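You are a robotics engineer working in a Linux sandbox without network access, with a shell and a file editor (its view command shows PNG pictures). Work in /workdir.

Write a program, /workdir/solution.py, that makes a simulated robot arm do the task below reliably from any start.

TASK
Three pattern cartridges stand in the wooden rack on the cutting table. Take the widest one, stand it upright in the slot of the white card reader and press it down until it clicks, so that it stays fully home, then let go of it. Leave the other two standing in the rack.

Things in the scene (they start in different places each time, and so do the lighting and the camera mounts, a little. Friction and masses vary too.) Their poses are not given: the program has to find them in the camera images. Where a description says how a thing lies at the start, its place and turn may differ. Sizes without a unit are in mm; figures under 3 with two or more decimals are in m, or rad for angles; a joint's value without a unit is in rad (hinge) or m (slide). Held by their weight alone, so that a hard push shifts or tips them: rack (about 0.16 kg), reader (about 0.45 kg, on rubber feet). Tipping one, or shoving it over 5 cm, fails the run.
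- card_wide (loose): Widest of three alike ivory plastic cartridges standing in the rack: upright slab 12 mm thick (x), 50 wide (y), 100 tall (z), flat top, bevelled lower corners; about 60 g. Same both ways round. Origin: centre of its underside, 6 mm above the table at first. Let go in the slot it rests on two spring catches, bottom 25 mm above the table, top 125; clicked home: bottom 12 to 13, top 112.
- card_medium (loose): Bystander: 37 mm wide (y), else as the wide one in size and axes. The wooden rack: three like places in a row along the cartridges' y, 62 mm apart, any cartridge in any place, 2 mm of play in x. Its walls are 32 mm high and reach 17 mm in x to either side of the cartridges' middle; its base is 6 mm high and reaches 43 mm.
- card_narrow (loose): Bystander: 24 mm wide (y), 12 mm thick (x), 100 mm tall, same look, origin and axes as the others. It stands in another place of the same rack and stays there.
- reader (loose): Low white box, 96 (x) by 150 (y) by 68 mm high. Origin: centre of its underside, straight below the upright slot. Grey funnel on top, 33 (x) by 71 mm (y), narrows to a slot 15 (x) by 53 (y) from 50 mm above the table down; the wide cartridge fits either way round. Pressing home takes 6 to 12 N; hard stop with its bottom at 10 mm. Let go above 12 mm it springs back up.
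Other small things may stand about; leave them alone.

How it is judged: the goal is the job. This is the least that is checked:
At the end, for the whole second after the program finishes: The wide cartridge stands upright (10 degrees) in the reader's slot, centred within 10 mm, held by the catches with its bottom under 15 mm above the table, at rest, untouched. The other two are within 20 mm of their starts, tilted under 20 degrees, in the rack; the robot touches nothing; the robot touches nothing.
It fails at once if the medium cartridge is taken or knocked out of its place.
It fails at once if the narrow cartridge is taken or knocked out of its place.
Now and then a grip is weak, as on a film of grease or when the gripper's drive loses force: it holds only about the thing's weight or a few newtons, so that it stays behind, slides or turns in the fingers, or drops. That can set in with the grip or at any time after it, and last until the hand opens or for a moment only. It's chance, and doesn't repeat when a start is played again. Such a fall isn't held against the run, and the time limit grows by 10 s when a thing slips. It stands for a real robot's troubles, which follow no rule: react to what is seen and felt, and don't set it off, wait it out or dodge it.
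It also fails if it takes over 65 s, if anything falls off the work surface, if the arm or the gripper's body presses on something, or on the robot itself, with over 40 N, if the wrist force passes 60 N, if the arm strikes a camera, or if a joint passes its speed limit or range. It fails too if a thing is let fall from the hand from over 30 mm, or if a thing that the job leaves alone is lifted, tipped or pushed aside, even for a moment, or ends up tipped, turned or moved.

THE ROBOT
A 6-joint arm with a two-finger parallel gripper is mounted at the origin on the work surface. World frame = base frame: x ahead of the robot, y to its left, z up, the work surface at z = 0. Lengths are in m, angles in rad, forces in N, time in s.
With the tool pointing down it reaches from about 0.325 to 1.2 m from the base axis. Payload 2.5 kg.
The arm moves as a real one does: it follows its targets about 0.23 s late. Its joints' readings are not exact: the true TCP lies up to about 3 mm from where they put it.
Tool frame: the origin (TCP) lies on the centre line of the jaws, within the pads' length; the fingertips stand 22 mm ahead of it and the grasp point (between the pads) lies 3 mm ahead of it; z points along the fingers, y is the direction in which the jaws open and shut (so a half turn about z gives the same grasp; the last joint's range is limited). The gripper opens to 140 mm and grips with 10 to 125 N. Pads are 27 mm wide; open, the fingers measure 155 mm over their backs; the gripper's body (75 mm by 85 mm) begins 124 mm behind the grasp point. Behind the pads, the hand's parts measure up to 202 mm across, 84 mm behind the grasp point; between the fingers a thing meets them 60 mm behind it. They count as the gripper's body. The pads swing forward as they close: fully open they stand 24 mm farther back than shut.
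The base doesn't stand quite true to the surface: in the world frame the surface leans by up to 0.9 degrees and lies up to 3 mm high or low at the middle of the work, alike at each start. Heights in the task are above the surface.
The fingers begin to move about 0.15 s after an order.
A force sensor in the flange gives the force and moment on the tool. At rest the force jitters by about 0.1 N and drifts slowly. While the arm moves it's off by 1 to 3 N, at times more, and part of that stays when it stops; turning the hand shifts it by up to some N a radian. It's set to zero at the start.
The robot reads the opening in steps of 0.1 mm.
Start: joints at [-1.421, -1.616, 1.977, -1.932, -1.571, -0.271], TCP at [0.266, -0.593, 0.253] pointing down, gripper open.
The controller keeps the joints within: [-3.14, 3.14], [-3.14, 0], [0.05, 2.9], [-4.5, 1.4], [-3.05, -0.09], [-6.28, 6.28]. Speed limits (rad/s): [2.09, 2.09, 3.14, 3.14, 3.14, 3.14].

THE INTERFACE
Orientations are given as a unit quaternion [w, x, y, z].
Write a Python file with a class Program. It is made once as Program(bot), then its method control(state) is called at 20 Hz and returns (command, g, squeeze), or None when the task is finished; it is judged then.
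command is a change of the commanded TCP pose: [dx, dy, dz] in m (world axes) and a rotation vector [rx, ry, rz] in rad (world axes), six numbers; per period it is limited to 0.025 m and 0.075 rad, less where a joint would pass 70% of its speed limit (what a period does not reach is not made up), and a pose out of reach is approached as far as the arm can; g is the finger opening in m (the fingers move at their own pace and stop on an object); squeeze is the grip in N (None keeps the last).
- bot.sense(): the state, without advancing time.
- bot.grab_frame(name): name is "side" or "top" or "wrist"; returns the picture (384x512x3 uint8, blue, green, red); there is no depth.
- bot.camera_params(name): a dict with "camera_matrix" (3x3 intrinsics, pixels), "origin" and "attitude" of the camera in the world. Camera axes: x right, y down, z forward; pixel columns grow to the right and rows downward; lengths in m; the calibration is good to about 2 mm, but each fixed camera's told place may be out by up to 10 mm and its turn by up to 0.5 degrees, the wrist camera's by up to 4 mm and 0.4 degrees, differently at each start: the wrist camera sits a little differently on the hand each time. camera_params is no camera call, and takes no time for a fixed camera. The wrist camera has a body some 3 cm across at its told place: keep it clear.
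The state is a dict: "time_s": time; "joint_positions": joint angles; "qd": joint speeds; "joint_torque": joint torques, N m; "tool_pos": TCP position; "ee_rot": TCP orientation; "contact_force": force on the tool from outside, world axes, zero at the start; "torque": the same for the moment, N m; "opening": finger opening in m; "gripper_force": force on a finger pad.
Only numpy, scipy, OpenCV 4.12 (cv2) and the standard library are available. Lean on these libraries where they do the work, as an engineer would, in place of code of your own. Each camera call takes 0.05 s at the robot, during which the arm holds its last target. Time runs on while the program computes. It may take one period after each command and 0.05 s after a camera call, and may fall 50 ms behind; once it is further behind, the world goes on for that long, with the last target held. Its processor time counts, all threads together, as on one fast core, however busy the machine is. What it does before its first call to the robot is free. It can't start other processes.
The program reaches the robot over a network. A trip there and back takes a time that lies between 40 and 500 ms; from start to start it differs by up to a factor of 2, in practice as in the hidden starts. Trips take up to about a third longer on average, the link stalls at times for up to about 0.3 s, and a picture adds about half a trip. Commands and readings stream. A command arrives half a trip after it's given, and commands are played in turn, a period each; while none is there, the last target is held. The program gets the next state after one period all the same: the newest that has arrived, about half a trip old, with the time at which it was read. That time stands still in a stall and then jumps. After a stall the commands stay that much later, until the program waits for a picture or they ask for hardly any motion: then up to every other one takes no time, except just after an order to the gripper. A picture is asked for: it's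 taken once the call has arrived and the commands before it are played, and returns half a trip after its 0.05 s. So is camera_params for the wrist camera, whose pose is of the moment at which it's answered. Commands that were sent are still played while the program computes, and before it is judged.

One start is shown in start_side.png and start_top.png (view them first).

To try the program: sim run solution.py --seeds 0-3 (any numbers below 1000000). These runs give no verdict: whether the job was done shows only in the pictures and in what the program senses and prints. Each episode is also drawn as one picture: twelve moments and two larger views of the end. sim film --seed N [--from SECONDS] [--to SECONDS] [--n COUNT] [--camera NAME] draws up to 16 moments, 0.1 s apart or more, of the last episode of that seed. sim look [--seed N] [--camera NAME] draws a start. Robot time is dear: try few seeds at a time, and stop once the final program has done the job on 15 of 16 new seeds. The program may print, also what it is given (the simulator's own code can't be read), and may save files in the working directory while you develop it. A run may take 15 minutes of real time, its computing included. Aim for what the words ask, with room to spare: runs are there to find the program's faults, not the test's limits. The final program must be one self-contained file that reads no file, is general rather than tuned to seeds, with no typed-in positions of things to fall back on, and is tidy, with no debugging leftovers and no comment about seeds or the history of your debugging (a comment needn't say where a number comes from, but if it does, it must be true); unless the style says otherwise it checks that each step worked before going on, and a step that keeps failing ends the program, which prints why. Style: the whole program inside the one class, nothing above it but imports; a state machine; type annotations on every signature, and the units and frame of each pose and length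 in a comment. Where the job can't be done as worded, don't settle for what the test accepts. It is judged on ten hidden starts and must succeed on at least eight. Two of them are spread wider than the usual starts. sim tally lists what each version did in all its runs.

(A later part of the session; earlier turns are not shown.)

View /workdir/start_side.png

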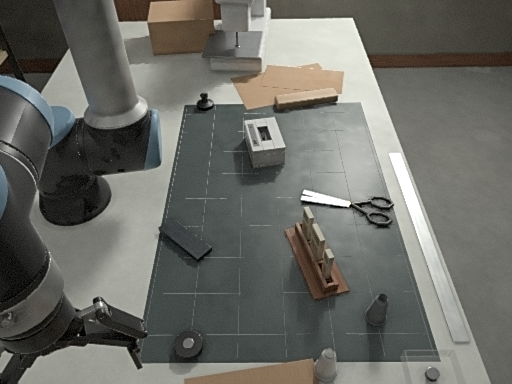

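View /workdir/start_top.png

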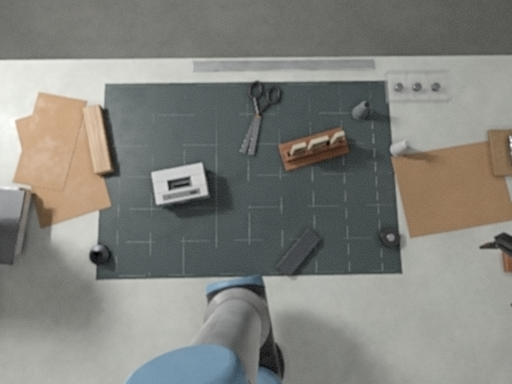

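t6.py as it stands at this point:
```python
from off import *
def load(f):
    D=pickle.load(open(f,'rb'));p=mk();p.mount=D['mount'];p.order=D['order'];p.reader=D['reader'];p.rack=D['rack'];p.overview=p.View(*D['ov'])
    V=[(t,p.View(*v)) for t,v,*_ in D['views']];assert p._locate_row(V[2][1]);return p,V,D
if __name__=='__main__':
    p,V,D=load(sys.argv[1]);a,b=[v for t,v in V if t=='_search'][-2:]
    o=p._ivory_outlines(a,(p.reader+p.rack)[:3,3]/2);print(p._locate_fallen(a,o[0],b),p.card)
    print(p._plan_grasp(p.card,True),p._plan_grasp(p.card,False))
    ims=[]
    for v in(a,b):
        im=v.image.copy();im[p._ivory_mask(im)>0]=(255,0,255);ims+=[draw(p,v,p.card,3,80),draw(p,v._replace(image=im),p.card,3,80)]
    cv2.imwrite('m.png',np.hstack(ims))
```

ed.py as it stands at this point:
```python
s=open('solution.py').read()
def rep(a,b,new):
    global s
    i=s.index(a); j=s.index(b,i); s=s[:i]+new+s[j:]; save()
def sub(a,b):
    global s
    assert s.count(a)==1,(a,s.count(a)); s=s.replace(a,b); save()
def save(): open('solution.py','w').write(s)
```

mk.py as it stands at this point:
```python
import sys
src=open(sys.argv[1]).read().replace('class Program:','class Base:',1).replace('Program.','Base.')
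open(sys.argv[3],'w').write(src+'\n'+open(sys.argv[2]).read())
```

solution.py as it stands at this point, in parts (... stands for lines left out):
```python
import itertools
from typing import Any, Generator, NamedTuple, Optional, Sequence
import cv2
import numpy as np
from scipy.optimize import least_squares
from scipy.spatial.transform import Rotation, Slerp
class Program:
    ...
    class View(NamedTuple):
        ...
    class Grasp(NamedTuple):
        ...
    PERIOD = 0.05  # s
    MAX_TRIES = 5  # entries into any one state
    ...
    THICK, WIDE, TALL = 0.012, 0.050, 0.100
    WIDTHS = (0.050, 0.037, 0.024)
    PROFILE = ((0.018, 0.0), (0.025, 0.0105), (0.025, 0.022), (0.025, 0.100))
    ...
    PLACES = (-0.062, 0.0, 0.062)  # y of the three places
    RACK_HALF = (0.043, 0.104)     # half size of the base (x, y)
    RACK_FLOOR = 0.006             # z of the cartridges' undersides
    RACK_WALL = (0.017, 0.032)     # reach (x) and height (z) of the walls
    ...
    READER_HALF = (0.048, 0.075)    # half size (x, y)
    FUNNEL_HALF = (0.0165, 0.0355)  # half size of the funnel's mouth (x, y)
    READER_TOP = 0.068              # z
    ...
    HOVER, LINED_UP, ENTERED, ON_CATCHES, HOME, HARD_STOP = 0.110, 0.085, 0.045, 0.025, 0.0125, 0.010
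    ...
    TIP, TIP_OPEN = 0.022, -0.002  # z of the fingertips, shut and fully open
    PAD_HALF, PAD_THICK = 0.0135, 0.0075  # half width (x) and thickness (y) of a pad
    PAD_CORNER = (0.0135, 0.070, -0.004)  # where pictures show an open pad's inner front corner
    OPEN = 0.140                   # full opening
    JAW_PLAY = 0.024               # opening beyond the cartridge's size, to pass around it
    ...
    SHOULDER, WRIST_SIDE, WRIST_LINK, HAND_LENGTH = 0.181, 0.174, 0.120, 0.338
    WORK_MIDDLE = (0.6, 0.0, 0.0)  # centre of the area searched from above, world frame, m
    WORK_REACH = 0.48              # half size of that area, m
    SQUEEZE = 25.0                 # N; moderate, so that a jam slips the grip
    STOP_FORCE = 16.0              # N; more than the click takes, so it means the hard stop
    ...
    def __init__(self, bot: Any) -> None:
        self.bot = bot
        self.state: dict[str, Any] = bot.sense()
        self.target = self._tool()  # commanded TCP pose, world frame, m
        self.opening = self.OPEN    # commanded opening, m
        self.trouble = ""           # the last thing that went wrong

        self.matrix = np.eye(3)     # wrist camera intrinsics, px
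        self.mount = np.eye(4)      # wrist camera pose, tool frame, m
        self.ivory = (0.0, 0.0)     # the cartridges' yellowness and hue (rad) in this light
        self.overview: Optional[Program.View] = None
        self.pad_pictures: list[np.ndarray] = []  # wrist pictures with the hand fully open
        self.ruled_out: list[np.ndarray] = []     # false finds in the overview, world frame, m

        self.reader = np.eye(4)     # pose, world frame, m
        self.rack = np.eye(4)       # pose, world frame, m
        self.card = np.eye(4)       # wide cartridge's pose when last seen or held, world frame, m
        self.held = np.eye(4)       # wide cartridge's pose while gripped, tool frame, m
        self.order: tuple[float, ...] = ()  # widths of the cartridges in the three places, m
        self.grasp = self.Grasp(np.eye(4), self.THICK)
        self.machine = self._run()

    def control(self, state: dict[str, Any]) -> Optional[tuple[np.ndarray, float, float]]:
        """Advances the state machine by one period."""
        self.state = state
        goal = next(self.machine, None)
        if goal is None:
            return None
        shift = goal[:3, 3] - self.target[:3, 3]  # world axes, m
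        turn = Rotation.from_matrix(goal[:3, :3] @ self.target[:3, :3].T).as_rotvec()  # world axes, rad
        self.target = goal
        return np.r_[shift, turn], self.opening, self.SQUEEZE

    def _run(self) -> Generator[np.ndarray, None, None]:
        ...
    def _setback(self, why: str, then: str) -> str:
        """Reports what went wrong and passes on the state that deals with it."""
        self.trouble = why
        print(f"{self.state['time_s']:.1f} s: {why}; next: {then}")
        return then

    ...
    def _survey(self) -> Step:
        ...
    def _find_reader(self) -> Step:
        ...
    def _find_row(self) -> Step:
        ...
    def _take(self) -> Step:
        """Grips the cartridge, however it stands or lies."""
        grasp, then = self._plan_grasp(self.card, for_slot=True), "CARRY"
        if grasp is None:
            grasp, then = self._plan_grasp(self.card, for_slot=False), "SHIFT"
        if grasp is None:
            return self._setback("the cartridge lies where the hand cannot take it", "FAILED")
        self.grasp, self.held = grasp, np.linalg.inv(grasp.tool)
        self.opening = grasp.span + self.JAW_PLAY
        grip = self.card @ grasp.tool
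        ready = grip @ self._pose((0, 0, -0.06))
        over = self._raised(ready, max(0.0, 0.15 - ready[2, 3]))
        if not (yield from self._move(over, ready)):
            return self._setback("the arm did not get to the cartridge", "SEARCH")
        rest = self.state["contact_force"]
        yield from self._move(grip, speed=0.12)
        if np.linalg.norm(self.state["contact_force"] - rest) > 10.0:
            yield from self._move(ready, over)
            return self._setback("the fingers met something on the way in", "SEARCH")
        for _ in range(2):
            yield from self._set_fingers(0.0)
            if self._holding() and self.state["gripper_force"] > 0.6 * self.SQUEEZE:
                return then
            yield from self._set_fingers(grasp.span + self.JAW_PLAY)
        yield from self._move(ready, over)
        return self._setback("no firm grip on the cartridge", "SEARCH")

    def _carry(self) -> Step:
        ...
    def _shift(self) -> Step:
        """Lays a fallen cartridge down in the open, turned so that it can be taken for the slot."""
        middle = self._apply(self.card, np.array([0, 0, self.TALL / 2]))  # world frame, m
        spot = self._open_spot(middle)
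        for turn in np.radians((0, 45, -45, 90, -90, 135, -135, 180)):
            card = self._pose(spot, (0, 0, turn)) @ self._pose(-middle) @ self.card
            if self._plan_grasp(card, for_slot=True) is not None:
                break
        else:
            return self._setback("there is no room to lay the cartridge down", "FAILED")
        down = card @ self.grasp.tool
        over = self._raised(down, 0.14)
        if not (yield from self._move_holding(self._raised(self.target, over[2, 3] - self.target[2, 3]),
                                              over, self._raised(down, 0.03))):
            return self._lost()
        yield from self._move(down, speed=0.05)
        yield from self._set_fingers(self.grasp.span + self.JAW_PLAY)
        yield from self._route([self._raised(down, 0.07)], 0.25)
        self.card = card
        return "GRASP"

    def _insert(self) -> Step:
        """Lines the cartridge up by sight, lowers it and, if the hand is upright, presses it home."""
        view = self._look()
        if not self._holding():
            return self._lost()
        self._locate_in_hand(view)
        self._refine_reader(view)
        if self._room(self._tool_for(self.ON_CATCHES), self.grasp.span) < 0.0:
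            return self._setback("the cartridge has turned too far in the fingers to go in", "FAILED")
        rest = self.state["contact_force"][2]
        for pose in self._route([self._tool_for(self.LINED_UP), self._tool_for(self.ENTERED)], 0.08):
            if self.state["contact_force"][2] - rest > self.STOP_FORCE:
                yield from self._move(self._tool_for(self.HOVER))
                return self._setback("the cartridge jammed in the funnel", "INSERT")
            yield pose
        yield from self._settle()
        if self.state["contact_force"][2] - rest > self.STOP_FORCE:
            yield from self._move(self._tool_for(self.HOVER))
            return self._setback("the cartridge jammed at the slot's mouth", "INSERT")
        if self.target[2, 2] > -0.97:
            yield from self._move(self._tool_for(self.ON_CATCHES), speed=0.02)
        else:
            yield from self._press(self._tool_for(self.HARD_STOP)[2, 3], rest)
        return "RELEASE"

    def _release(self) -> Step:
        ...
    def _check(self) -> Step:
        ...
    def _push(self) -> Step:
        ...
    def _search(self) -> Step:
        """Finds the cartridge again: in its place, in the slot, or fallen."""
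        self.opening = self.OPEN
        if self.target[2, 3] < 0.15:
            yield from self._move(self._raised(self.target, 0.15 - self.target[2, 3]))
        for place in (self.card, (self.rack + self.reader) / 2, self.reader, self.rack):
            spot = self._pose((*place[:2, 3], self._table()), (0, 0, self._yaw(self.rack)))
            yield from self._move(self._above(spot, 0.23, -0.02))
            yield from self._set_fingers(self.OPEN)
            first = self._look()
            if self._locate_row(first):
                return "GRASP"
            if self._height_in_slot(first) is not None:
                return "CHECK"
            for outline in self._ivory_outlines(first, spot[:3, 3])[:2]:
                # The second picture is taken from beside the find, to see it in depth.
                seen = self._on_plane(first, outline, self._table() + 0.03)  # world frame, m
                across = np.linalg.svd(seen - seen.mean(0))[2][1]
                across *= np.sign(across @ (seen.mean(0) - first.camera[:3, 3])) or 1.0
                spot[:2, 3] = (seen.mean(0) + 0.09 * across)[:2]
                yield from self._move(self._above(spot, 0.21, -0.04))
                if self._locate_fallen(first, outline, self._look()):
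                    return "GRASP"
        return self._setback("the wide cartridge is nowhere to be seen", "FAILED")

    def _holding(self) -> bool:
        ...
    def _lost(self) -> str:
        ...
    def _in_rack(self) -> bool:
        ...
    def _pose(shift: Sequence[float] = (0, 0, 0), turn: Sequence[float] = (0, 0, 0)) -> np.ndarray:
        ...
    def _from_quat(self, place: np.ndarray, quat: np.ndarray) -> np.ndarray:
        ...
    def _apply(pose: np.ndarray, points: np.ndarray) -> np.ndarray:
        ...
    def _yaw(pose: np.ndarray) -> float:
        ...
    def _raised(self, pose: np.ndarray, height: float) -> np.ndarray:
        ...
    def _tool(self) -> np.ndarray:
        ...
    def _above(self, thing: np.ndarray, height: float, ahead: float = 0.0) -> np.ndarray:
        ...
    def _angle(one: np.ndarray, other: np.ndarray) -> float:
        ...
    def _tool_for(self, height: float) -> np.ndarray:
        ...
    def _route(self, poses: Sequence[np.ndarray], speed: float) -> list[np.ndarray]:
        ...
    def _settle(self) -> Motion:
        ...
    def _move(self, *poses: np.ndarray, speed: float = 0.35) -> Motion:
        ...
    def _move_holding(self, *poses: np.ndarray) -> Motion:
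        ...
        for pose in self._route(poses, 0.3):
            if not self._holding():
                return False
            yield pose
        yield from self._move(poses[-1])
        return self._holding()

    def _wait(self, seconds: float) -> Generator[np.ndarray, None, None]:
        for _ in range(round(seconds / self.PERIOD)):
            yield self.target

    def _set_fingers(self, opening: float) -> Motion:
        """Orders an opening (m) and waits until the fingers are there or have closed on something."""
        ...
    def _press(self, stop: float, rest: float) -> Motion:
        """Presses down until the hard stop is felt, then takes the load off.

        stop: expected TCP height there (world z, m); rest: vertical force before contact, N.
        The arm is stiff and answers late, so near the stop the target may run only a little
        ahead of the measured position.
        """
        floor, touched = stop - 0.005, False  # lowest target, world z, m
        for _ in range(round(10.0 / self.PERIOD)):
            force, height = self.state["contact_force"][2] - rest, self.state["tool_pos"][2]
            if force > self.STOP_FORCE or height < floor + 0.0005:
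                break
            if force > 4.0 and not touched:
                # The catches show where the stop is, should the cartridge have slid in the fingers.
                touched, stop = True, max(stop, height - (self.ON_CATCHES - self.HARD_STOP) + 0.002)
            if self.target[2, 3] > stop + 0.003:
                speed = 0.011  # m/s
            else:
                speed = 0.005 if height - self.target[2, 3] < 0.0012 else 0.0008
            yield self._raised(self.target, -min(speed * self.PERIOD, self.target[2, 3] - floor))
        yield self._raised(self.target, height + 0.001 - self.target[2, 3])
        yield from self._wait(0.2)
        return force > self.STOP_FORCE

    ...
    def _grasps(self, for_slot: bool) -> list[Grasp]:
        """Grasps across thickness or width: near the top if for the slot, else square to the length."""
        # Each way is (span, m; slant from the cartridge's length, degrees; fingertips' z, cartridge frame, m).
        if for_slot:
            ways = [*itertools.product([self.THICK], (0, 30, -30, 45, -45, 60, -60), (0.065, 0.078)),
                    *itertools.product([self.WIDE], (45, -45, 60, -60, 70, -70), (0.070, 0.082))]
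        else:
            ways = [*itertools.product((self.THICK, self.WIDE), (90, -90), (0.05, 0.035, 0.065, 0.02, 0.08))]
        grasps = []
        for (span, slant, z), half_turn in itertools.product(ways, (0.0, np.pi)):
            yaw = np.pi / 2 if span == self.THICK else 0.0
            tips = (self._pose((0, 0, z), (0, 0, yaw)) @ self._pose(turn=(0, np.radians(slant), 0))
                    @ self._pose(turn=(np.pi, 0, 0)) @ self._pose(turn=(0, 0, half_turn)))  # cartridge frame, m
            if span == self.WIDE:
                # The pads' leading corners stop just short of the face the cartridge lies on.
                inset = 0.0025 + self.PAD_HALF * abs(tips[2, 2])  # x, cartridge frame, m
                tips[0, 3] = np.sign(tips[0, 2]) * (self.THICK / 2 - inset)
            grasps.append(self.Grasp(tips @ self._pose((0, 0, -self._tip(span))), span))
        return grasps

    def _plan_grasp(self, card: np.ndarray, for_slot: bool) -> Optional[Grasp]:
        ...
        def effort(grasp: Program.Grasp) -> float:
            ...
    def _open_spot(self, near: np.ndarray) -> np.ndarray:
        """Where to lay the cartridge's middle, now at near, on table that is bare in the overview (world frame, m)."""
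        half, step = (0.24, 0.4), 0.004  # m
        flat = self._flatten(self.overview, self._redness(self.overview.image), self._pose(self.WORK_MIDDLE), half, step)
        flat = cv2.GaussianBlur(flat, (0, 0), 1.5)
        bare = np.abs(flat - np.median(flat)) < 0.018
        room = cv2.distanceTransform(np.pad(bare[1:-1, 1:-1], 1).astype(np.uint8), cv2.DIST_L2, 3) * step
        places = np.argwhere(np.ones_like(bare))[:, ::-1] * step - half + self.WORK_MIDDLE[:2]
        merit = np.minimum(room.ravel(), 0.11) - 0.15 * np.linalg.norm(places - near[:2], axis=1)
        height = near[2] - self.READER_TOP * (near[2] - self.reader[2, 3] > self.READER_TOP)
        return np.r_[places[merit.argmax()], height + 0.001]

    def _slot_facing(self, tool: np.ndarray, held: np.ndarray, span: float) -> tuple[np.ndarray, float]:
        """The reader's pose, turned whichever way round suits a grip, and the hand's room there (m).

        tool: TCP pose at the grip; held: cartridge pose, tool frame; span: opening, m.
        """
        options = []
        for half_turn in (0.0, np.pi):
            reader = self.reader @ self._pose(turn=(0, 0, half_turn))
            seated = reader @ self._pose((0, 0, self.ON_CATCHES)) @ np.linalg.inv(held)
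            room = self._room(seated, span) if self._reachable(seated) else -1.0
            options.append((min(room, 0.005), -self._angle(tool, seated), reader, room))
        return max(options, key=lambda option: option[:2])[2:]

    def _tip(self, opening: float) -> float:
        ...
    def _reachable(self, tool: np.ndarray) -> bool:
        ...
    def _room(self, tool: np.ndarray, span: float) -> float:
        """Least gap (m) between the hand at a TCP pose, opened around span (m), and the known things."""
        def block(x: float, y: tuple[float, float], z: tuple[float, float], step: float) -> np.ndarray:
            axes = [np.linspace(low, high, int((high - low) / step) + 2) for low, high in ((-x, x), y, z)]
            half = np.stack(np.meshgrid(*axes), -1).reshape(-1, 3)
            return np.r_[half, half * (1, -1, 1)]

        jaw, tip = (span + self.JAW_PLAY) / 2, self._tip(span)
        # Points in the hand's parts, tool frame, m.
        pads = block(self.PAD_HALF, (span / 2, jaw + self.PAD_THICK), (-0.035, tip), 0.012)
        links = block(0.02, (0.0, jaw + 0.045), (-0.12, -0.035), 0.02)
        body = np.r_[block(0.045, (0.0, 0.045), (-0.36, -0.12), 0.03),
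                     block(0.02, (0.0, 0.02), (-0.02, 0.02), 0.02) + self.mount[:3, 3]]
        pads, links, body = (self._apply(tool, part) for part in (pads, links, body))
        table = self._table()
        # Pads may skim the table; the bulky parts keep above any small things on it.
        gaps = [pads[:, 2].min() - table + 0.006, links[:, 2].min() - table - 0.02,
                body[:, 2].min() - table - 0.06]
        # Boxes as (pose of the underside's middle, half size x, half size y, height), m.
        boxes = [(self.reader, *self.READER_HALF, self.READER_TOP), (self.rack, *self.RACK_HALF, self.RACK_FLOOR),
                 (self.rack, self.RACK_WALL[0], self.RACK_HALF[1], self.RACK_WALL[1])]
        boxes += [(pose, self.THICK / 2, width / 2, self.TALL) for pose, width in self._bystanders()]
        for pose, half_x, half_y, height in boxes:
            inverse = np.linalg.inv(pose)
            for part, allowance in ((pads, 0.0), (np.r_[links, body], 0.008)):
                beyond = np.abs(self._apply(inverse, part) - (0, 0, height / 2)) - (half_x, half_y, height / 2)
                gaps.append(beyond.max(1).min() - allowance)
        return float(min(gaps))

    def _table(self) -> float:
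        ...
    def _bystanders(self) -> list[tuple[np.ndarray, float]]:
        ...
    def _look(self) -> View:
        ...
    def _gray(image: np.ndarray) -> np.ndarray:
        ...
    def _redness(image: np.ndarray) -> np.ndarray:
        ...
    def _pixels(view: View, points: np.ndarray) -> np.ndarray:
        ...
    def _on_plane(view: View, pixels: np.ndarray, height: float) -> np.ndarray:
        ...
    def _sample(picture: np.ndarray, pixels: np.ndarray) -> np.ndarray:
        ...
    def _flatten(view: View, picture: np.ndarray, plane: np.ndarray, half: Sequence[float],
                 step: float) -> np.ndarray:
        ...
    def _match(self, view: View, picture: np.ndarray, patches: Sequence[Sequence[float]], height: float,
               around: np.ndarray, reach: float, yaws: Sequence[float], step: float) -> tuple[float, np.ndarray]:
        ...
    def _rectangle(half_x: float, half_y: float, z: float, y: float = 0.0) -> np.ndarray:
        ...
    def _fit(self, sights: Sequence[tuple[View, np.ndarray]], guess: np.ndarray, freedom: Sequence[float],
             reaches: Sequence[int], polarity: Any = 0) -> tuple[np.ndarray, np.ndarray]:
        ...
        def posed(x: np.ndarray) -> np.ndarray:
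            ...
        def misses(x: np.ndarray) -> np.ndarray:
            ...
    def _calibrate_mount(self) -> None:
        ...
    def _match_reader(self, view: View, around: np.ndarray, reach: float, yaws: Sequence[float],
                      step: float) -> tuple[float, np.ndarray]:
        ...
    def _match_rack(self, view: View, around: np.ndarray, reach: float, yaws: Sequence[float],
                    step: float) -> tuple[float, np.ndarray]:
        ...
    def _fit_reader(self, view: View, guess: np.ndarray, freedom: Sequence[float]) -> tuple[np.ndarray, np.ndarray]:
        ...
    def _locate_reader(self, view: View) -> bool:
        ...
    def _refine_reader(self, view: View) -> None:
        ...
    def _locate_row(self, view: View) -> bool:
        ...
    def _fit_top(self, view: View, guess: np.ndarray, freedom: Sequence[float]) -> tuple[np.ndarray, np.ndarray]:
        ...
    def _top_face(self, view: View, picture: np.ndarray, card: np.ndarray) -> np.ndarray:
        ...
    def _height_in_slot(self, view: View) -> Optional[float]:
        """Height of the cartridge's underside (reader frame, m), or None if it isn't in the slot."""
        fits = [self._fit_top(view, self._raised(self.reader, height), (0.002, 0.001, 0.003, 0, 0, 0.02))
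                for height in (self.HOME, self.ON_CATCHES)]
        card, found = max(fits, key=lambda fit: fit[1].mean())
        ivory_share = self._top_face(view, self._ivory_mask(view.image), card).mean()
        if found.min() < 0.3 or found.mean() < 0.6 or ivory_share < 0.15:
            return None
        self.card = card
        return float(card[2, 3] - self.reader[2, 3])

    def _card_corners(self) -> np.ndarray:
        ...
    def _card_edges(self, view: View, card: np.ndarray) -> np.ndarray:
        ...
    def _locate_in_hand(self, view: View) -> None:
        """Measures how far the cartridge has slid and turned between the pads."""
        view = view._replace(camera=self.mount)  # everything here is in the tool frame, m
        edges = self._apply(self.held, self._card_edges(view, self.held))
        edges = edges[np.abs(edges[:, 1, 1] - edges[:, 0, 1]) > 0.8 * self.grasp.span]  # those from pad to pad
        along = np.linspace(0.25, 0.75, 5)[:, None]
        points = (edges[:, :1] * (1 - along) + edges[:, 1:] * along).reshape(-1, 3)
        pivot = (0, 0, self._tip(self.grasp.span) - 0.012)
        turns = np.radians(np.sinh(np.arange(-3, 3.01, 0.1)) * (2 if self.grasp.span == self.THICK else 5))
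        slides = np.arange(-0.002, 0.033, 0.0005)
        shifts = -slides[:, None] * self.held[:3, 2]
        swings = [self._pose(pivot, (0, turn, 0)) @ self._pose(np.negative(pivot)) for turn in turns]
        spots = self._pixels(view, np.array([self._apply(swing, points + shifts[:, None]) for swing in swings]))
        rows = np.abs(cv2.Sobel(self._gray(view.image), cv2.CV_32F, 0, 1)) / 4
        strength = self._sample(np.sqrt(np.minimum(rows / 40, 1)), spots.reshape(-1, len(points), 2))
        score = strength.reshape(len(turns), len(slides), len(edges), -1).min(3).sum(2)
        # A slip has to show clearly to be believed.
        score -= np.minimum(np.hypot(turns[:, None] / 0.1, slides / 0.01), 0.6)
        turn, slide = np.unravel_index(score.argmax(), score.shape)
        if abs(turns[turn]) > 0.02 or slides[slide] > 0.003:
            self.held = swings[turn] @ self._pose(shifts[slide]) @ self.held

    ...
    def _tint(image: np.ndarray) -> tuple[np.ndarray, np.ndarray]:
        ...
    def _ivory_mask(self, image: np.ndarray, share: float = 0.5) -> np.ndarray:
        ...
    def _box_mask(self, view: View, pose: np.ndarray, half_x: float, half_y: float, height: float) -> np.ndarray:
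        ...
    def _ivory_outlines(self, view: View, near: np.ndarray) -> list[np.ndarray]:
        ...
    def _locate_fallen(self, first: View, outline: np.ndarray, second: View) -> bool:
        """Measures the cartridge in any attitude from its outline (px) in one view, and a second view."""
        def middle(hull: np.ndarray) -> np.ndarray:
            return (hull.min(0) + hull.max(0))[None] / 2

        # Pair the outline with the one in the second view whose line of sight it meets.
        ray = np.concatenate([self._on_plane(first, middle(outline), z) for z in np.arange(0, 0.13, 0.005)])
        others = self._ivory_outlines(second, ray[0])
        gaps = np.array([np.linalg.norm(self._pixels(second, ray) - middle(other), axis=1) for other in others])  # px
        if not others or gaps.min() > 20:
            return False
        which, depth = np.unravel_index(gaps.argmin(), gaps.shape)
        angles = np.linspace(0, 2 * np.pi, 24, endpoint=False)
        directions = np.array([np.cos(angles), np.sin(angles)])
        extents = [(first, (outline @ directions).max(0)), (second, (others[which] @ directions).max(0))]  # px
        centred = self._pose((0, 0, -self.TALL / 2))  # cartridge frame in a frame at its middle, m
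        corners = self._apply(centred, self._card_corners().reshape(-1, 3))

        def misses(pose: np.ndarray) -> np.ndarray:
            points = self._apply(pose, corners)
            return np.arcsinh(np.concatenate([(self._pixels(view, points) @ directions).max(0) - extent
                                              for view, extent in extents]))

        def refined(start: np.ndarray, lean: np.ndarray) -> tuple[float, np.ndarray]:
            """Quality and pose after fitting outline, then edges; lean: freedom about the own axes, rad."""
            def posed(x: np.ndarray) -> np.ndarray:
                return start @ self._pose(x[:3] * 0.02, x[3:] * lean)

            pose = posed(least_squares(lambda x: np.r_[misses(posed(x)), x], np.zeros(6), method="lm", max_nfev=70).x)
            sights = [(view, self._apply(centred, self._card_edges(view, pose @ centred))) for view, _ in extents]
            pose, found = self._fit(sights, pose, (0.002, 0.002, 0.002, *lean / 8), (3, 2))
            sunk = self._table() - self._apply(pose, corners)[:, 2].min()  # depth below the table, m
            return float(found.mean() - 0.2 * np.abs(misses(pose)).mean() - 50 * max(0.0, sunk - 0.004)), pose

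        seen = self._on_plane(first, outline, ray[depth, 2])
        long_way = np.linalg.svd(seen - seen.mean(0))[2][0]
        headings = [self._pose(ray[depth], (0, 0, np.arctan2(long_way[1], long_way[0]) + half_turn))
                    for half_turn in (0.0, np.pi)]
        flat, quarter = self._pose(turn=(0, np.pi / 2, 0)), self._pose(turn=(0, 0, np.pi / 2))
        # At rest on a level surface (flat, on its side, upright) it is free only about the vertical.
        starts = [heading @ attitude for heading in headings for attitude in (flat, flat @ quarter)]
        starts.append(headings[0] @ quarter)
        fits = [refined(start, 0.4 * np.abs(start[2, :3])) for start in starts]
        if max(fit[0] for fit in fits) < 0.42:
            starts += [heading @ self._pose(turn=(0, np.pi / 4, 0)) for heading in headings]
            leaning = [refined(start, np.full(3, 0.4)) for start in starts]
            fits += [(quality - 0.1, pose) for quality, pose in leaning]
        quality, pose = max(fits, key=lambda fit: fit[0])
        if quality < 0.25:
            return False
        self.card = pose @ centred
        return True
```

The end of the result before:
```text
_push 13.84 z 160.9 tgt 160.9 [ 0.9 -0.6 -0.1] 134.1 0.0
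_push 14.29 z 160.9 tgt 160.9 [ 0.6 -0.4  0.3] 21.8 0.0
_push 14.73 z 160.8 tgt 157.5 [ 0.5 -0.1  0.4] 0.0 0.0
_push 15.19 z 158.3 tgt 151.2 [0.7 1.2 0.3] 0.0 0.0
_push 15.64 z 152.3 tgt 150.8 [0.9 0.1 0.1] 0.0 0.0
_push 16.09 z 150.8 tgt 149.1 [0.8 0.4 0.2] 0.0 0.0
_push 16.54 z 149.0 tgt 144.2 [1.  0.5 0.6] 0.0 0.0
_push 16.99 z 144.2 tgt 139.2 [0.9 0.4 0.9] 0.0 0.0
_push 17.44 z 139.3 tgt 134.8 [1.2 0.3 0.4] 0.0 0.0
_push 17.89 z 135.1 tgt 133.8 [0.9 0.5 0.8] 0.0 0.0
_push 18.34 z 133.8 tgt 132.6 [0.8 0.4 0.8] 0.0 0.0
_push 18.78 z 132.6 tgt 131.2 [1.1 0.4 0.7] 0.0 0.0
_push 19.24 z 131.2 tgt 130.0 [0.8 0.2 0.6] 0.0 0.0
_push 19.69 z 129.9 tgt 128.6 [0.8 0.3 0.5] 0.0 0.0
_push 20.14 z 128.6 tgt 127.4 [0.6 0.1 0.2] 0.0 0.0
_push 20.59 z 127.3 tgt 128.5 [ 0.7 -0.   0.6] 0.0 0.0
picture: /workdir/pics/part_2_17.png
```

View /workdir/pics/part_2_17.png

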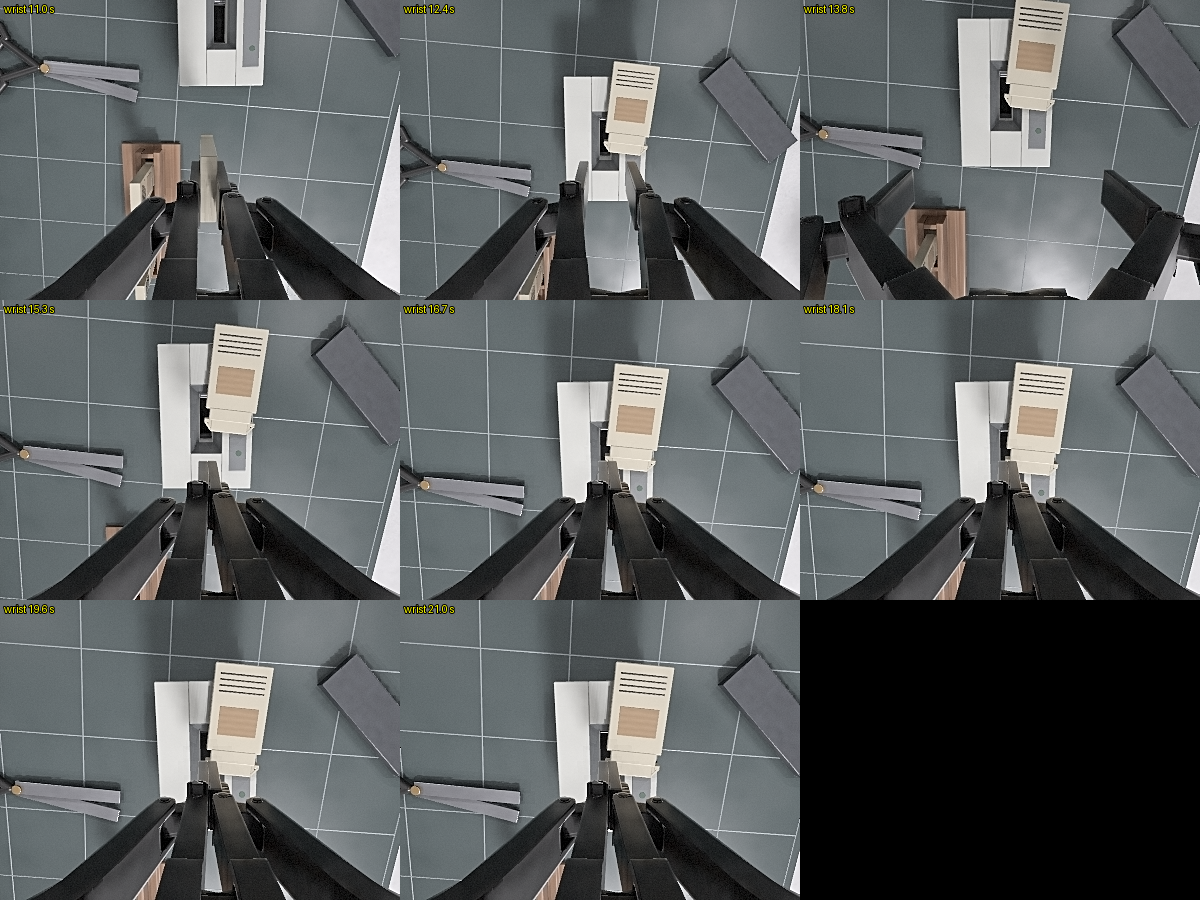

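```bash
cd /workdir; cp solution.py sol_dbg.py; cat > t8.py <<'E'
from t6 import *
for f in sorted(glob.glob('d/r_*')):
    p,V,D=load(f)
    for t,v in [x for x in V if x[0] in('_check','_search')][:4]:
        ok=p._locate_reader(v)
        fits=[p._fit_top(v,p._raised(p.reader,h),(0.002,0.001,0.003,0,0,0.02)) for h in(p.HOME,p.ON_CATCHES)]
        c,q=max(fits,key=lambda f:f[1].mean());print(f,t,ok,q,(np.linalg.inv(p.reader)@c)[:3,3]*1e3,'%.2f'%p._top_face(v,p._ivory_mask(v.image),c).mean(),'other %.2f'%min(x[1].mean() for x in fits))
E
python3 t8.py
```

```text
d/r_1058.pkl _check True [1. 1. 1. 1.] [ 1.56 -0.04 12.22] 1.00 other 1.00
d/r_1064.pkl _check True [1. 1. 1. 1.] [ 1.09 -0.49 11.07] 1.00 other 1.00
d/r_1254.pkl _search False [0.4 0.4 0.1 0.4] [-0.91 -0.16 12.4 ] 0.03 other 0.30
d/r_1254.pkl _search False [0.3 0.2 0.  0.4] [ 0.19 -0.11 13.7 ] 0.00 other 0.20
d/r_1254.pkl _check True [1. 1. 1. 1.] [-0.76 -2.25 22.  ] 1.00 other 0.97
d/r_1254.pkl _check True [1. 1. 1. 1.] [-1.25 -0.69 10.56] 1.00 other 0.95
d/r_1432.pkl _search False [0. 0. 0. 0.] [ 0.08 -0.02 12.61] 0.00 other 0.00
d/r_1432.pkl _search False [0. 0. 0. 0.] [-0.14 -0.1  13.48] 0.00 other 0.00
d/r_1432.pkl _check True [1. 1. 1. 1.] [ 0.33 -0.94 20.99] 1.00 other 1.00
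d/r_1432.pkl _check True [1. 1. 1. 1.] [-0.21 -0.8  10.64] 1.00 other 1.00
d/r_1551.pkl _check True [1. 1. 1. 1.] [ 1.02 -0.28 11.45] 1.00 other 1.00
d/r_2046.pkl _check True [1. 1. 1. 1.] [ 1.15 -0.58 11.65] 1.00 other 0.90
d/r_2231.pkl _check True [1. 1. 1. 1.] [ 2.21  0.6  12.07] 1.00 other 1.00
d/r_2584.pkl _search False [0. 0. 0. 0.] [-1.2  -0.03 11.16] 0.00 other 0.00
d/r_2584.pkl _search False [0.  0.3 0.1 0. ] [-1.53 -0.05 12.82] 0.00 other 0.10
d/r_2584.pkl _check True [1. 1. 1. 1.] [ 0.02 -1.24 23.1 ] 1.00 other 1.00
d/r_2584.pkl _check True [1. 1. 1. 1.] [ 0.24 -1.09 11.5 ] 1.00 other 0.95
d/r_2852.pkl _search False [0.  0.  0.2 0.2] [ 1.35  0.05 24.24] 0.00 other 0.08
d/r_2852.pkl _search False [0.  0.  0.1 0.1] [ 0.11 -0.03 25.3 ] 0.00 other 0.00
d/r_2852.pkl _search False [0.  0.4 0.  0. ] [ 1.49 -0.11 24.37] 0.00 other 0.07
d/r_2852.pkl _check True [1. 1. 1. 1.] [-0.24  2.32 22.73] 1.00 other 1.00
d/r_613.pkl _check True [1. 1. 1. 1.] [ 1.48 -0.97 11.37] 1.00 other 1.00
d/r_868.pkl _check True [1.  0.3 0.6 1. ] [ 0.84  1.45 22.76] 0.32 other 0.65
d/r_868.pkl _check True [1.  0.3 0.6 1. ] [ 0.76  1.61 22.69] 0.31 other 0.65
d/r_868.pkl _check True [1.  0.4 0.6 1. ] [ 0.75  1.62 22.7 ] 0.32 other 0.67
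d/r_868.pkl _check True [1.  0.3 0.6 1. ] [ 0.8   1.58 22.7 ] 0.31 other 0.65
```

```bash
cd /workdir; python3 - <<'E'
from ed import *
sub("if found.min() < 0.3 or found.mean() < 0.6 or ivory_share < 0.15:","if found.mean() < 0.75 or ivory_share < 0.6:")
rep("        floor, touched = stop - 0.005","        yield self._raised(self.target, height + 0.001",'''        floor = max(stop - 0.008, self.reader[2, 3] + self.READER_TOP + self.TIP + 0.002)  # lowest target, world z, m
        felt_stop = None  # where the catches' touch puts the stop, world z, m; higher if the cartridge has slid
        for _ in range(round(12.0 / self.PERIOD)):
            force, height = self.state["contact_force"][2] - rest, self.state["tool_pos"][2]
            if force > self.STOP_FORCE or height < floor + 0.0005:
                break
            if felt_stop is None and force > 4.0:
                felt_stop = height - (self.ON_CATCHES - self.HARD_STOP) + 0.002
            aim = self.target[2, 3]  # world z, m
            if aim < stop + 0.003 or (felt_stop is not None and aim < felt_stop + 0.003 and height > felt_stop - 0.004):
                speed = 0.005 if height - aim < 0.0012 else 0.0008  # m/s
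            else:
                speed = 0.011
            yield self._raised(self.target, -min(speed * self.PERIOD, aim - floor))
''')
sub("""        # Pads may skim the table; the bulky parts keep above any small things on it.
        gaps = [pads[:, 2].min() - table + 0.006,""","""        # Pads may skim what the cartridge lies on; the bulky parts keep above small things on the table.
        pads[:, 2] += 0.003
        gaps = [pads[:, 2].min() - table + 0.003,""")
E
(cat drop.py; echo "LO,HI=27,31") > drop2.py; python3 mk.py solution.py drop2.py run3.py; sim run run3.py --seeds 17,19,20; (cat drop.py; echo "LO,HI=5,9") > drop3.py; python3 mk.py solution.py drop3.py run2.py; sim run run2.py --seeds 21,22
```

```text
seed 17: ran (58.85 s, 1.5 s of it while the program computed)
  peaks (forces smoothed over 0.04 s; joint_speed as a share of its limit): {'wrist_N': 31.38, 'joint_speed': 0.34}
  printed:
     forced drop at tick 30
     WEAK True 9.8 _carry 13.2
    11.8 s: the cartridge slipped from the fingers; next: CHECK
     height None
    13.2 s: the cartridge is not in the slot; next: SEARCH
     height None
     fallen True [500.5 -68.5  71.5] up in card frame [-0.  1.  0.]
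     grasp False 0.012 90.0 [-0.  21.8 50. ]
     grasp True 0.012 59.99999999999999 [-0.  18.9 88.9]
     WEAK False 20.3 _shift 29.6
     WEAK True 23.0 _shift 4.2
     WEAK False 23.0 _shift 32.8
     WEAK True 25.2 _shift 0.0
     grasp True 0.012 59.99999999999999 [-0.  18.9 88.9]
     WEAK False 29.6 _carry 28.0
     WEAK True 29.7 _carry 4.6
    30.3 s: the cartridge slipped from the fingers; next: SEARCH
     height None
     fallen True [664.4 -84.2  23.2] up in card frame [-0.  1.  0.]
     grasp True 0.012 45.0 [-0.  15.4 80.4]
     WEAK False 38.0 _carry 28.0
     refine [ 0. -0.  0.]
     height 23.2
    48.1 s: the cartridge has not clicked home yet; next: PUSH
     press True stop err -1.0 peak [ 1.1  3.1 18.6]
     height 12.6
    Done: the wide cartridge is home in the reader.
    survey@0.0 find_reader@0.9 find_row@3.9 take@6.2 carry@9.3 check@11.8 search@13.2 take@16.5 shift@20.3 take@25.9 carry@29.6 search@30.3 take@33.8 carry@38.0 insert@41.3 release@44.8 check@46.0 push@48.1 check@55.6
    d/r_868.pkl
seed 19: stopped at 21.99 s: the force at the wrist passed 60 N (21.99 s, 0.53 s of it while the program computed)
  peaks (forces smoothed over 0.04 s; joint_speed as a share of its limit): {'wrist_N': 61.23, 'joint_speed': 0.45}
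  printed:
     forced drop at tick 27
    13.7 s: the cartridge slipped from the fingers; next: SEARCH
     height None
     fallen True [407.6  63.1   3.7] up in card frame [-1. -0.  0.]
     grasp False 0.05 90.0 [-15.4   0.   50. ]
seed 20: stopped at 65.00 s: out of time (65.0 s, 1.44 s of it while the program computed)
  peaks (forces smoothed over 0.04 s; joint_speed as a share of its limit): {'wrist_N': 47.25, 'joint_speed': 0.42}
  printed:
     forced drop at tick 28
    12.4 s: the cartridge slipped from the fingers; next: SEARCH
     height None
     fallen True [ 522.2 -101.4    6.3] up in card frame [-1. -0.  0.]
     grasp True 0.05 45.0 [-19.4   0.   83.4]
     in hand [ 19.5  -0.  -12.9] 11.877839766001209
     refine [-0.2 -0.4 -0.1]
     height None
    33.1 s: the cartridge is not in the slot; next: SEARCH
     height None
     fallen True [306.7 -64.4   6.9] up in card frame [-1. -0.  0.]
     grasp True 0.05 70.0 [-18.9   0.   76.5]
     refine [ 0.8 -0.8  0.5]
     height 22.1
    55.0 s: the cartridge has not clicked home yet; next: PUSH
     press True stop err -0.9 peak [ 1.7  1.  18.3]
     height 10.4
    Done: the wide cartridge is home in the reader.
seed 17 drawn, picture: /workdir/pics/film_26_17.png
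seed 19 drawn, picture: /workdir/pics/film_26_19.png
seed 20 drawn, picture: /workdir/pics/film_26_20.png
3 run
seed 21: ran (33.36 s, 0.45 s of it while the program computed)
  peaks (forces smoothed over 0.04 s; joint_speed as a share of its limit): {'wrist_N': 22.57, 'joint_speed': 0.33}
  printed:
     forced drop at tick 5
     WEAK True 11.3 _carry 4.4
    11.4 s: the cartridge slipped from the fingers; next: SEARCH
     WEAK False 16.7 _carry 27.9
     refine [-0.1 -0.1 -0. ]
     press True stop err -1.1 peak [ 4.7  3.7 21.3]
     height 12.1
    Done: the wide cartridge is home in the reader.
    survey@0.0 find_reader@1.2 find_row@4.4 take@7.1 carry@10.7 search@11.4 take@13.2 carry@16.7 insert@19.6 release@28.4 check@29.6
    d/r_1994.pkl
seed 22: ran (33.27 s, 0.37 s of it while the program computed)
  peaks (forces smoothed over 0.04 s; joint_speed as a share of its limit): {'wrist_N': 20.81, 'joint_speed': 0.38}
  printed:
     forced drop at tick 5
    11.8 s: the cartridge slipped from the fingers; next: SEARCH
     in hand [-0.   0.3 -3.5] 0.20033350004009487
     refine [-0.1  0.  -0.1]
     press True stop err -4.1 peak [ 4.5  1.2 19.9]
     height 12.9
    Done: the wide cartridge is home in the reader.
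    survey@0.0 find_reader@0.9 find_row@5.2 take@7.9 carry@11.2 search@11.8 take@13.3 carry@16.5 insert@19.5 release@28.7 check@29.9
    d/r_2621.pkl
seed 21 drawn, picture: /workdir/pics/film_28_21.png
seed 22 drawn, picture: /workdir/pics/film_28_22.png
2 run
```

```bash
cd /workdir; sim film --seed 19 --from 16 --to 22 --n 8 --camera side; sim film --seed 20 --from 18 --to 33 --n 16 --camera wrist
```

View /workdir/pics/film_26_19.png

View /workdir/pics/part_4_20.png

```text
picture: /workdir/pics/part_3_19.png
picture: /workdir/pics/part_4_20.png
```

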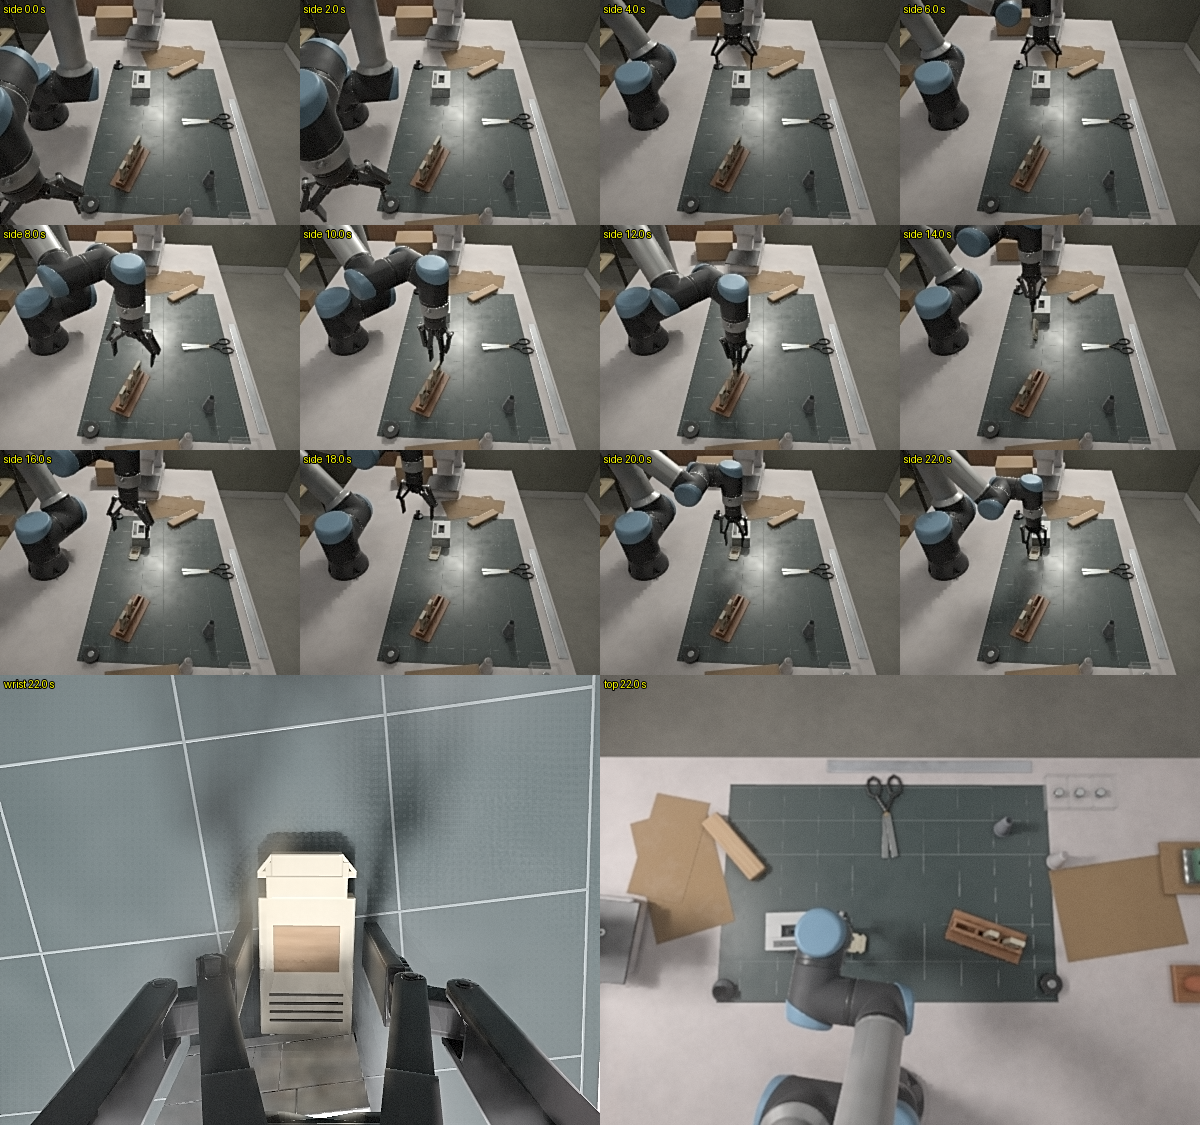

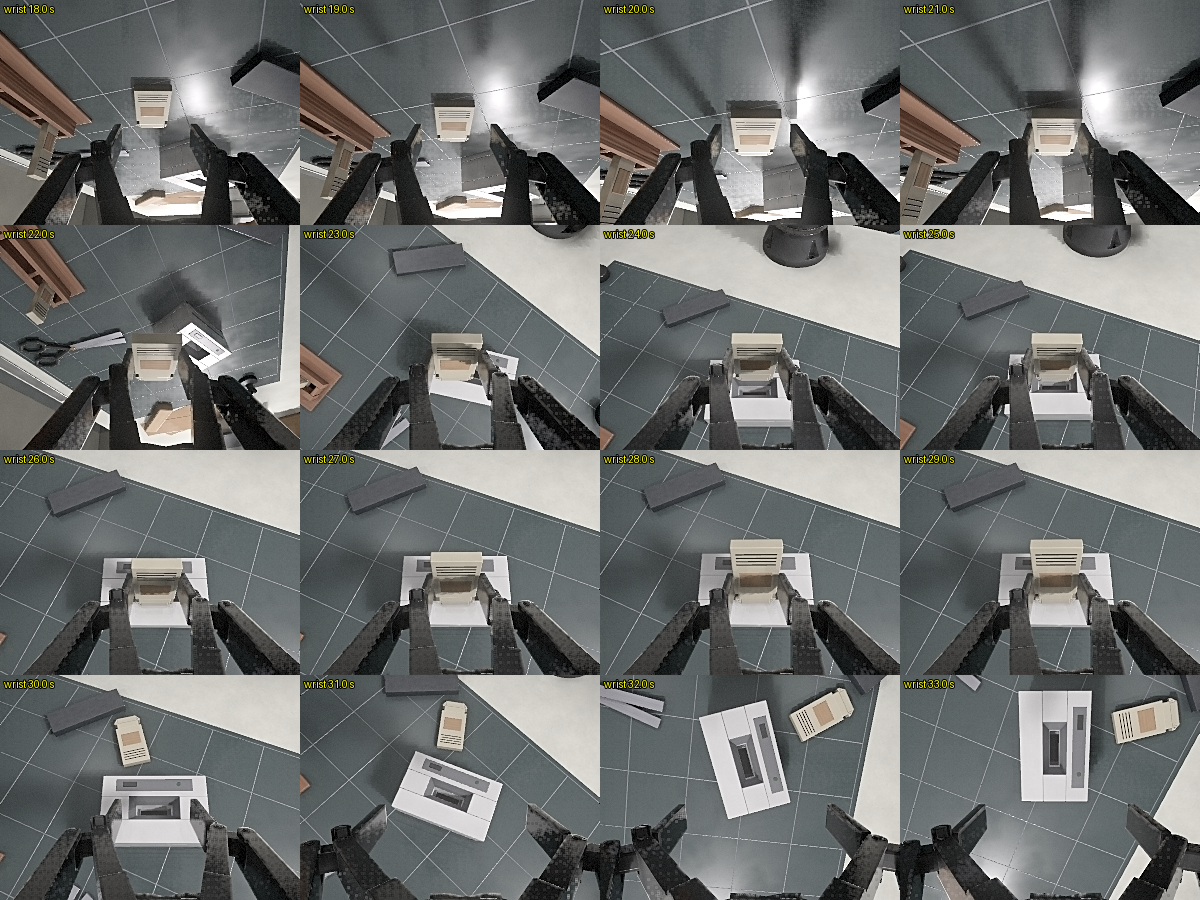

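```bash
cd /workdir; python3 - <<'E'
from ed import *
sub("inset = 0.0025 +","inset = 0.0035 +")
sub("""        self.card = pose @ centred
        return True
""","""        # Depth is the least sure; never take the cartridge to lie lower than what it rests on.
        lowest = self._apply(pose, corners)[:, 2].min()  # world z, m
        on_reader = abs(lowest - self.reader[2, 3] - self.READER_TOP) < 0.005
        support = self.reader[2, 3] + self.READER_TOP if on_reader else self._table()  # world z, m
        self.card = self._raised(pose, max(0.0, support - lowest)) @ centred
        return True
""")
sub("""        along = np.linspace(0.25, 0.75, 5)[:, None]
""","""        inset = 0.0025 / self.grasp.span  # nearly end to end, so that the shorter printed stripes don't count
        along = np.linspace(inset, 1 - inset, 5)[:, None]
""")
sub("""        # A slip has to show clearly to be believed.
        score -= np.minimum(np.hypot(turns[:, None] / 0.1, slides / 0.01), 0.6)
""","""        # A slip has to show clearly to be believed, the more so if the grip has felt steady.
        doubt = 0.6 if np.ptp(self.grip_forces) > 0.15 * self.SQUEEZE else 1.0
        score -= doubt * np.minimum(np.hypot(turns[:, None] / 0.06, slides / 0.006), 1.0)
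""")
sub("        self.machine = self._run()","        self.grip_forces: list[float] = []  # pad forces since the last grip, N\n        self.machine = self._run()")
sub("""        self.state = state
        goal""","""        self.state = state
        self.grip_forces.append(state["gripper_force"])
        goal""")
sub("""                return then
            yield from self._set_f""","""                self.grip_forces = [self.state["gripper_force"]]
                return then
            yield from self._set_f""")
rep("        for pose in self._route([self._tool_for(self.LINED_UP)",'        return "RELEASE"','''        upright = self._tool_for(self.HOME)[2, 2] < -0.95
        entered = yield from self._lower([self._tool_for(self.LINED_UP), self._tool_for(self.ENTERED)], 0.08, rest)
        if entered and not upright:
            entered = yield from self._lower([self._tool_for(self.ON_CATCHES + 0.002)], 0.02, rest)
        if not entered:
            yield from self._move(self._tool_for(self.HOVER), speed=0.15)
            return self._setback("the cartridge jammed on its way into the slot", "INSERT")
        if upright:
            yield from self._press(self._tool_for(self.HARD_STOP)[2, 3], rest)
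''')
sub("    def _wait(self",'''    def _lower(self, poses: Sequence[np.ndarray], speed: float, rest: float) -> Motion:
        """Moves through TCP poses at speed (m/s); fails if the vertical force rises well above rest (N)."""
        for pose in self._route(poses, speed):
            if self.state["contact_force"][2] - rest > 12.0:
                return False
            yield pose
        yield from self._settle()
        return self.state["contact_force"][2] - rest < 8.0

    def _wait(self''')
rep("                across *= np.sign","                if self._locate_fallen",'''                stands = []
                for offset in (0.09 * across, -0.09 * across):  # world axes, m
                    spot[:2, 3] = (seen.mean(0) + offset)[:2]
                    stands.append(self._above(spot, 0.21, -0.04))
                yield from self._move(max(stands, key=lambda stand: (
                    np.hypot(*stand[:2, 3]) > 0.36, np.linalg.norm((stand @ self.mount - first.camera)[:2, 3]))))
''')
rep("        height = near[2] - self.READER_TOP","\n    def _slot_facing",'''        return places[merit.argmax()]
''')
sub("Where to lay the cartridge's middle, now at near, on table that is bare in the overview (world frame, m).","A place (x, y) close to near where the overview shows bare table; world frame, m.")
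sub("""        spot = self._open_spot(middle)
""","""        lowest = self._apply(self.card, self._card_corners())[..., 2].min()  # world z, m
        spot = np.r_[self._open_spot(middle), middle[2] - lowest + self._table()]
""")
sub("        down = card @ self.grasp.tool\n","        down = self._raised(card @ self.grasp.tool, 0.002)\n")
E
sed 's/        turn, slide = np.unravel_index(score.argmax(), score.shape)/&; print("   best %.2f nominal %.2f"%(score.max(),score[30,4]),end=" ")/' solution.py > sol_dbg.py
cat > t9.py <<'E'
from t6 import *
for f in sorted(glob.glob('d/r_*')):
    p,V,D=load(f)
    for t,v,rd,cd,tool in D['views']:
        if t!='_insert':continue
        h0=np.linalg.inv(tool)@rd@p._pose((0,0,.11));span=.05 if abs(h0[1,1])>.7 else .012;p.grasp=p.Grasp(np.linalg.inv(h0),span);print(f,span,np.degrees(np.arccos(-h0[2,2])).round())
        for dz,a in((0,0),(.008,0),(.02,0),(.005,.1),(.005,-.1)):
            p.grip_forces=[25,25]
            p.held=p._pose((0,0,.01),(0,a,0))@p._pose((0,0,-.01))@h0@p._pose((0,0,dz));p._locate_in_hand(p.View(*v))
            print((np.linalg.inv(h0)@p.held)[:3,3].round(4)*1e3,np.degrees(p._angle(h0,p.held)).round(1),end='|')
        print()
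E
python3 t9.py
```

```text
d/r_1058.pkl 0.012 0.0
   best 3.66 nominal 2.76 [0. 0. 0.] 0.0|   best 3.02 nominal 1.45 [ 0.  -0.8 -2. ] 0.6|   best 3.02 nominal 0.46 [ 0.  -0.8 -2. ] 0.6|   best 3.03 nominal 1.25 [ 0.  -0.6 -2. ] 0.4|   best 2.87 nominal 0.43 [ 0.  -1.1 -2.5] 0.8|
d/r_1064.pkl 0.012 0.0
   best 1.96 nominal 0.71 [  0.  -10.7 -16.4] 6.5|   best 1.96 nominal 0.54 [  0.  -10.7 -16.4] 6.5|   best 1.18 nominal 0.96 [-0.  26.1 -2.8] 18.1|   best 2.05 nominal 0.52 [  0.  -11.1 -16.3] 6.8|   best 1.89 nominal 0.83 [ -0.   30.  -16.3] 17.8|
d/r_1254.pkl 0.05 70.0
   best 0.77 nominal 0.77 [0. 0. 0.] 0.0|   best 0.21 nominal 0.21 [0. 0. 8.] 0.0|   best 0.03 nominal 0.03 [ 0.  0. 20.] 0.0|   best 0.16 nominal 0.04 [-6.8 -0.   4.4] 5.7|   best 0.19 nominal 0.16 [6.7 0.  6.3] 5.7|
d/r_1432.pkl 0.05 60.0
   best 1.76 nominal 0.78 [ 0.  0. -0.] 0.0|   best 1.01 nominal 0.24 [-3.5  0.  -1. ] 2.6|   best 0.13 nominal 0.13 [-0.  0. 20.] 0.0|   best 0.17 nominal 0.11 [-7.5  0.  -0.7] 5.7|   best 1.01 nominal 0.10 [-5.2  0.  -1. ] 3.8|
d/r_1551.pkl 0.012 0.0
   best 2.04 nominal 0.67 [  0.    9.3 -13.5] 5.9|   best 2.04 nominal 0.64 [  0.    9.3 -13.5] 5.9|   best 1.89 nominal 1.52 [ 0.  21.6 -4.7] 14.8|   best 2.07 nominal 0.35 [  0.   10.1 -13.4] 6.4|   best 2.21 nominal 0.91 [  0.    9.7 -13.5] 6.1|
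d/r_1994.pkl 0.012 0.0
   best 2.81 nominal 2.58 [ 0.  0. -0.] 0.0|   best 2.19 nominal 1.56 [-0.  -0.8 -2. ] 0.6|   best 2.19 nominal 0.92 [-0.  -0.8 -2. ] 0.6|   best 2.18 nominal 1.67 [-0.  -0.6 -3. ] 0.4|   best 2.18 nominal 0.84 [-0.  -1.1 -2. ] 0.8|
d/r_2046.pkl 0.012 0.0
   best 3.01 nominal 2.07 [0. 0. 0.] 0.0|   best 2.41 nominal 0.89 [ 0.   0.3 -2.5] 0.2|   best 2.41 nominal 0.50 [ 0.   0.3 -2.5] 0.2|   best 2.38 nominal 1.18 [ 0.   0.2 -2.5] 0.2|   best 2.26 nominal 0.56 [-0.  -1.1 -1. ] 0.8|
d/r_2231.pkl 0.012 0.0
   best 3.38 nominal 2.15 [0. 0. 0.] 0.0|   best 2.68 nominal 0.70 [ 0.   0.3 -2. ] 0.2|   best 2.68 nominal 0.45 [ 0.   0.3 -2. ] 0.2|   best 2.67 nominal 1.09 [ 0.   0.2 -2. ] 0.2|   best 2.65 nominal 0.73 [ 0.   0.6 -2. ] 0.4|
d/r_2584.pkl 0.05 45.0
   best 1.94 nominal 1.94 [ 0.  0. -0.] 0.0|   best 1.02 nominal 0.18 [ 0.7 -0.   0.6] 0.5|   best 1.09 nominal 1.09 [ 0.  0. 20.] 0.0|   best 1.60 nominal 1.60 [ 7.1 -0.   6.6] 5.7|   best 1.03 nominal 0.16 [ 1.5 -0.   0.5] 0.9|
d/r_2621.pkl 0.012 0.0
   best 3.11 nominal 2.27 [ 0.   0.6 -3.5] 0.4|   best 2.75 nominal 1.49 [ 0.   0.3 -4. ] 0.2|   best 2.75 nominal 0.53 [ 0.   0.3 -4. ] 0.2|   best 2.73 nominal 1.44 [ 0.   0.2 -4. ] 0.2|   best 2.72 nominal 0.89 [ 0.   0.6 -3.5] 0.4|
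d/r_2852.pkl 0.05 45.0
   best 1.73 nominal 1.71 [0. 0. 0.] 0.0|   best 0.94 nominal 0.23 [-4.5  0.  -2.2] 3.2|   best 0.94 nominal 0.35 [-4.5  0.  -2.2] 3.2|   best 1.26 nominal 1.24 [ 7.1 -0.   6.6] 5.7|   best 0.94 nominal 0.14 [-4.2  0.  -2.5] 3.1|
d/r_613.pkl 0.012 0.0
   best 2.90 nominal 2.23 [0. 0. 0.] 0.0|   best 2.51 nominal 0.55 [-0.  -2.5 -4. ] 1.8|   best 2.51 nominal 1.01 [-0.  -2.5 -4. ] 1.8|   best 2.39 nominal 0.79 [-0.  -2.7 -4. ] 1.9|   best 2.36 nominal 0.82 [-0.  -2.2 -4. ] 1.5|
d/r_868.pkl 0.012 45.0
   best 3.78 nominal 3.01 [-0. -0. -0.] 0.0|   best 3.05 nominal 0.64 [-0.   0.5  1.4] 0.4|   best 3.05 nominal 0.43 [-0.   0.5  1.4] 0.4|   best 3.02 nominal 0.91 [-0.   0.2  1.5] 0.2|   best 3.04 nominal 1.04 [-0.   0.5  1.5] 0.4|
```

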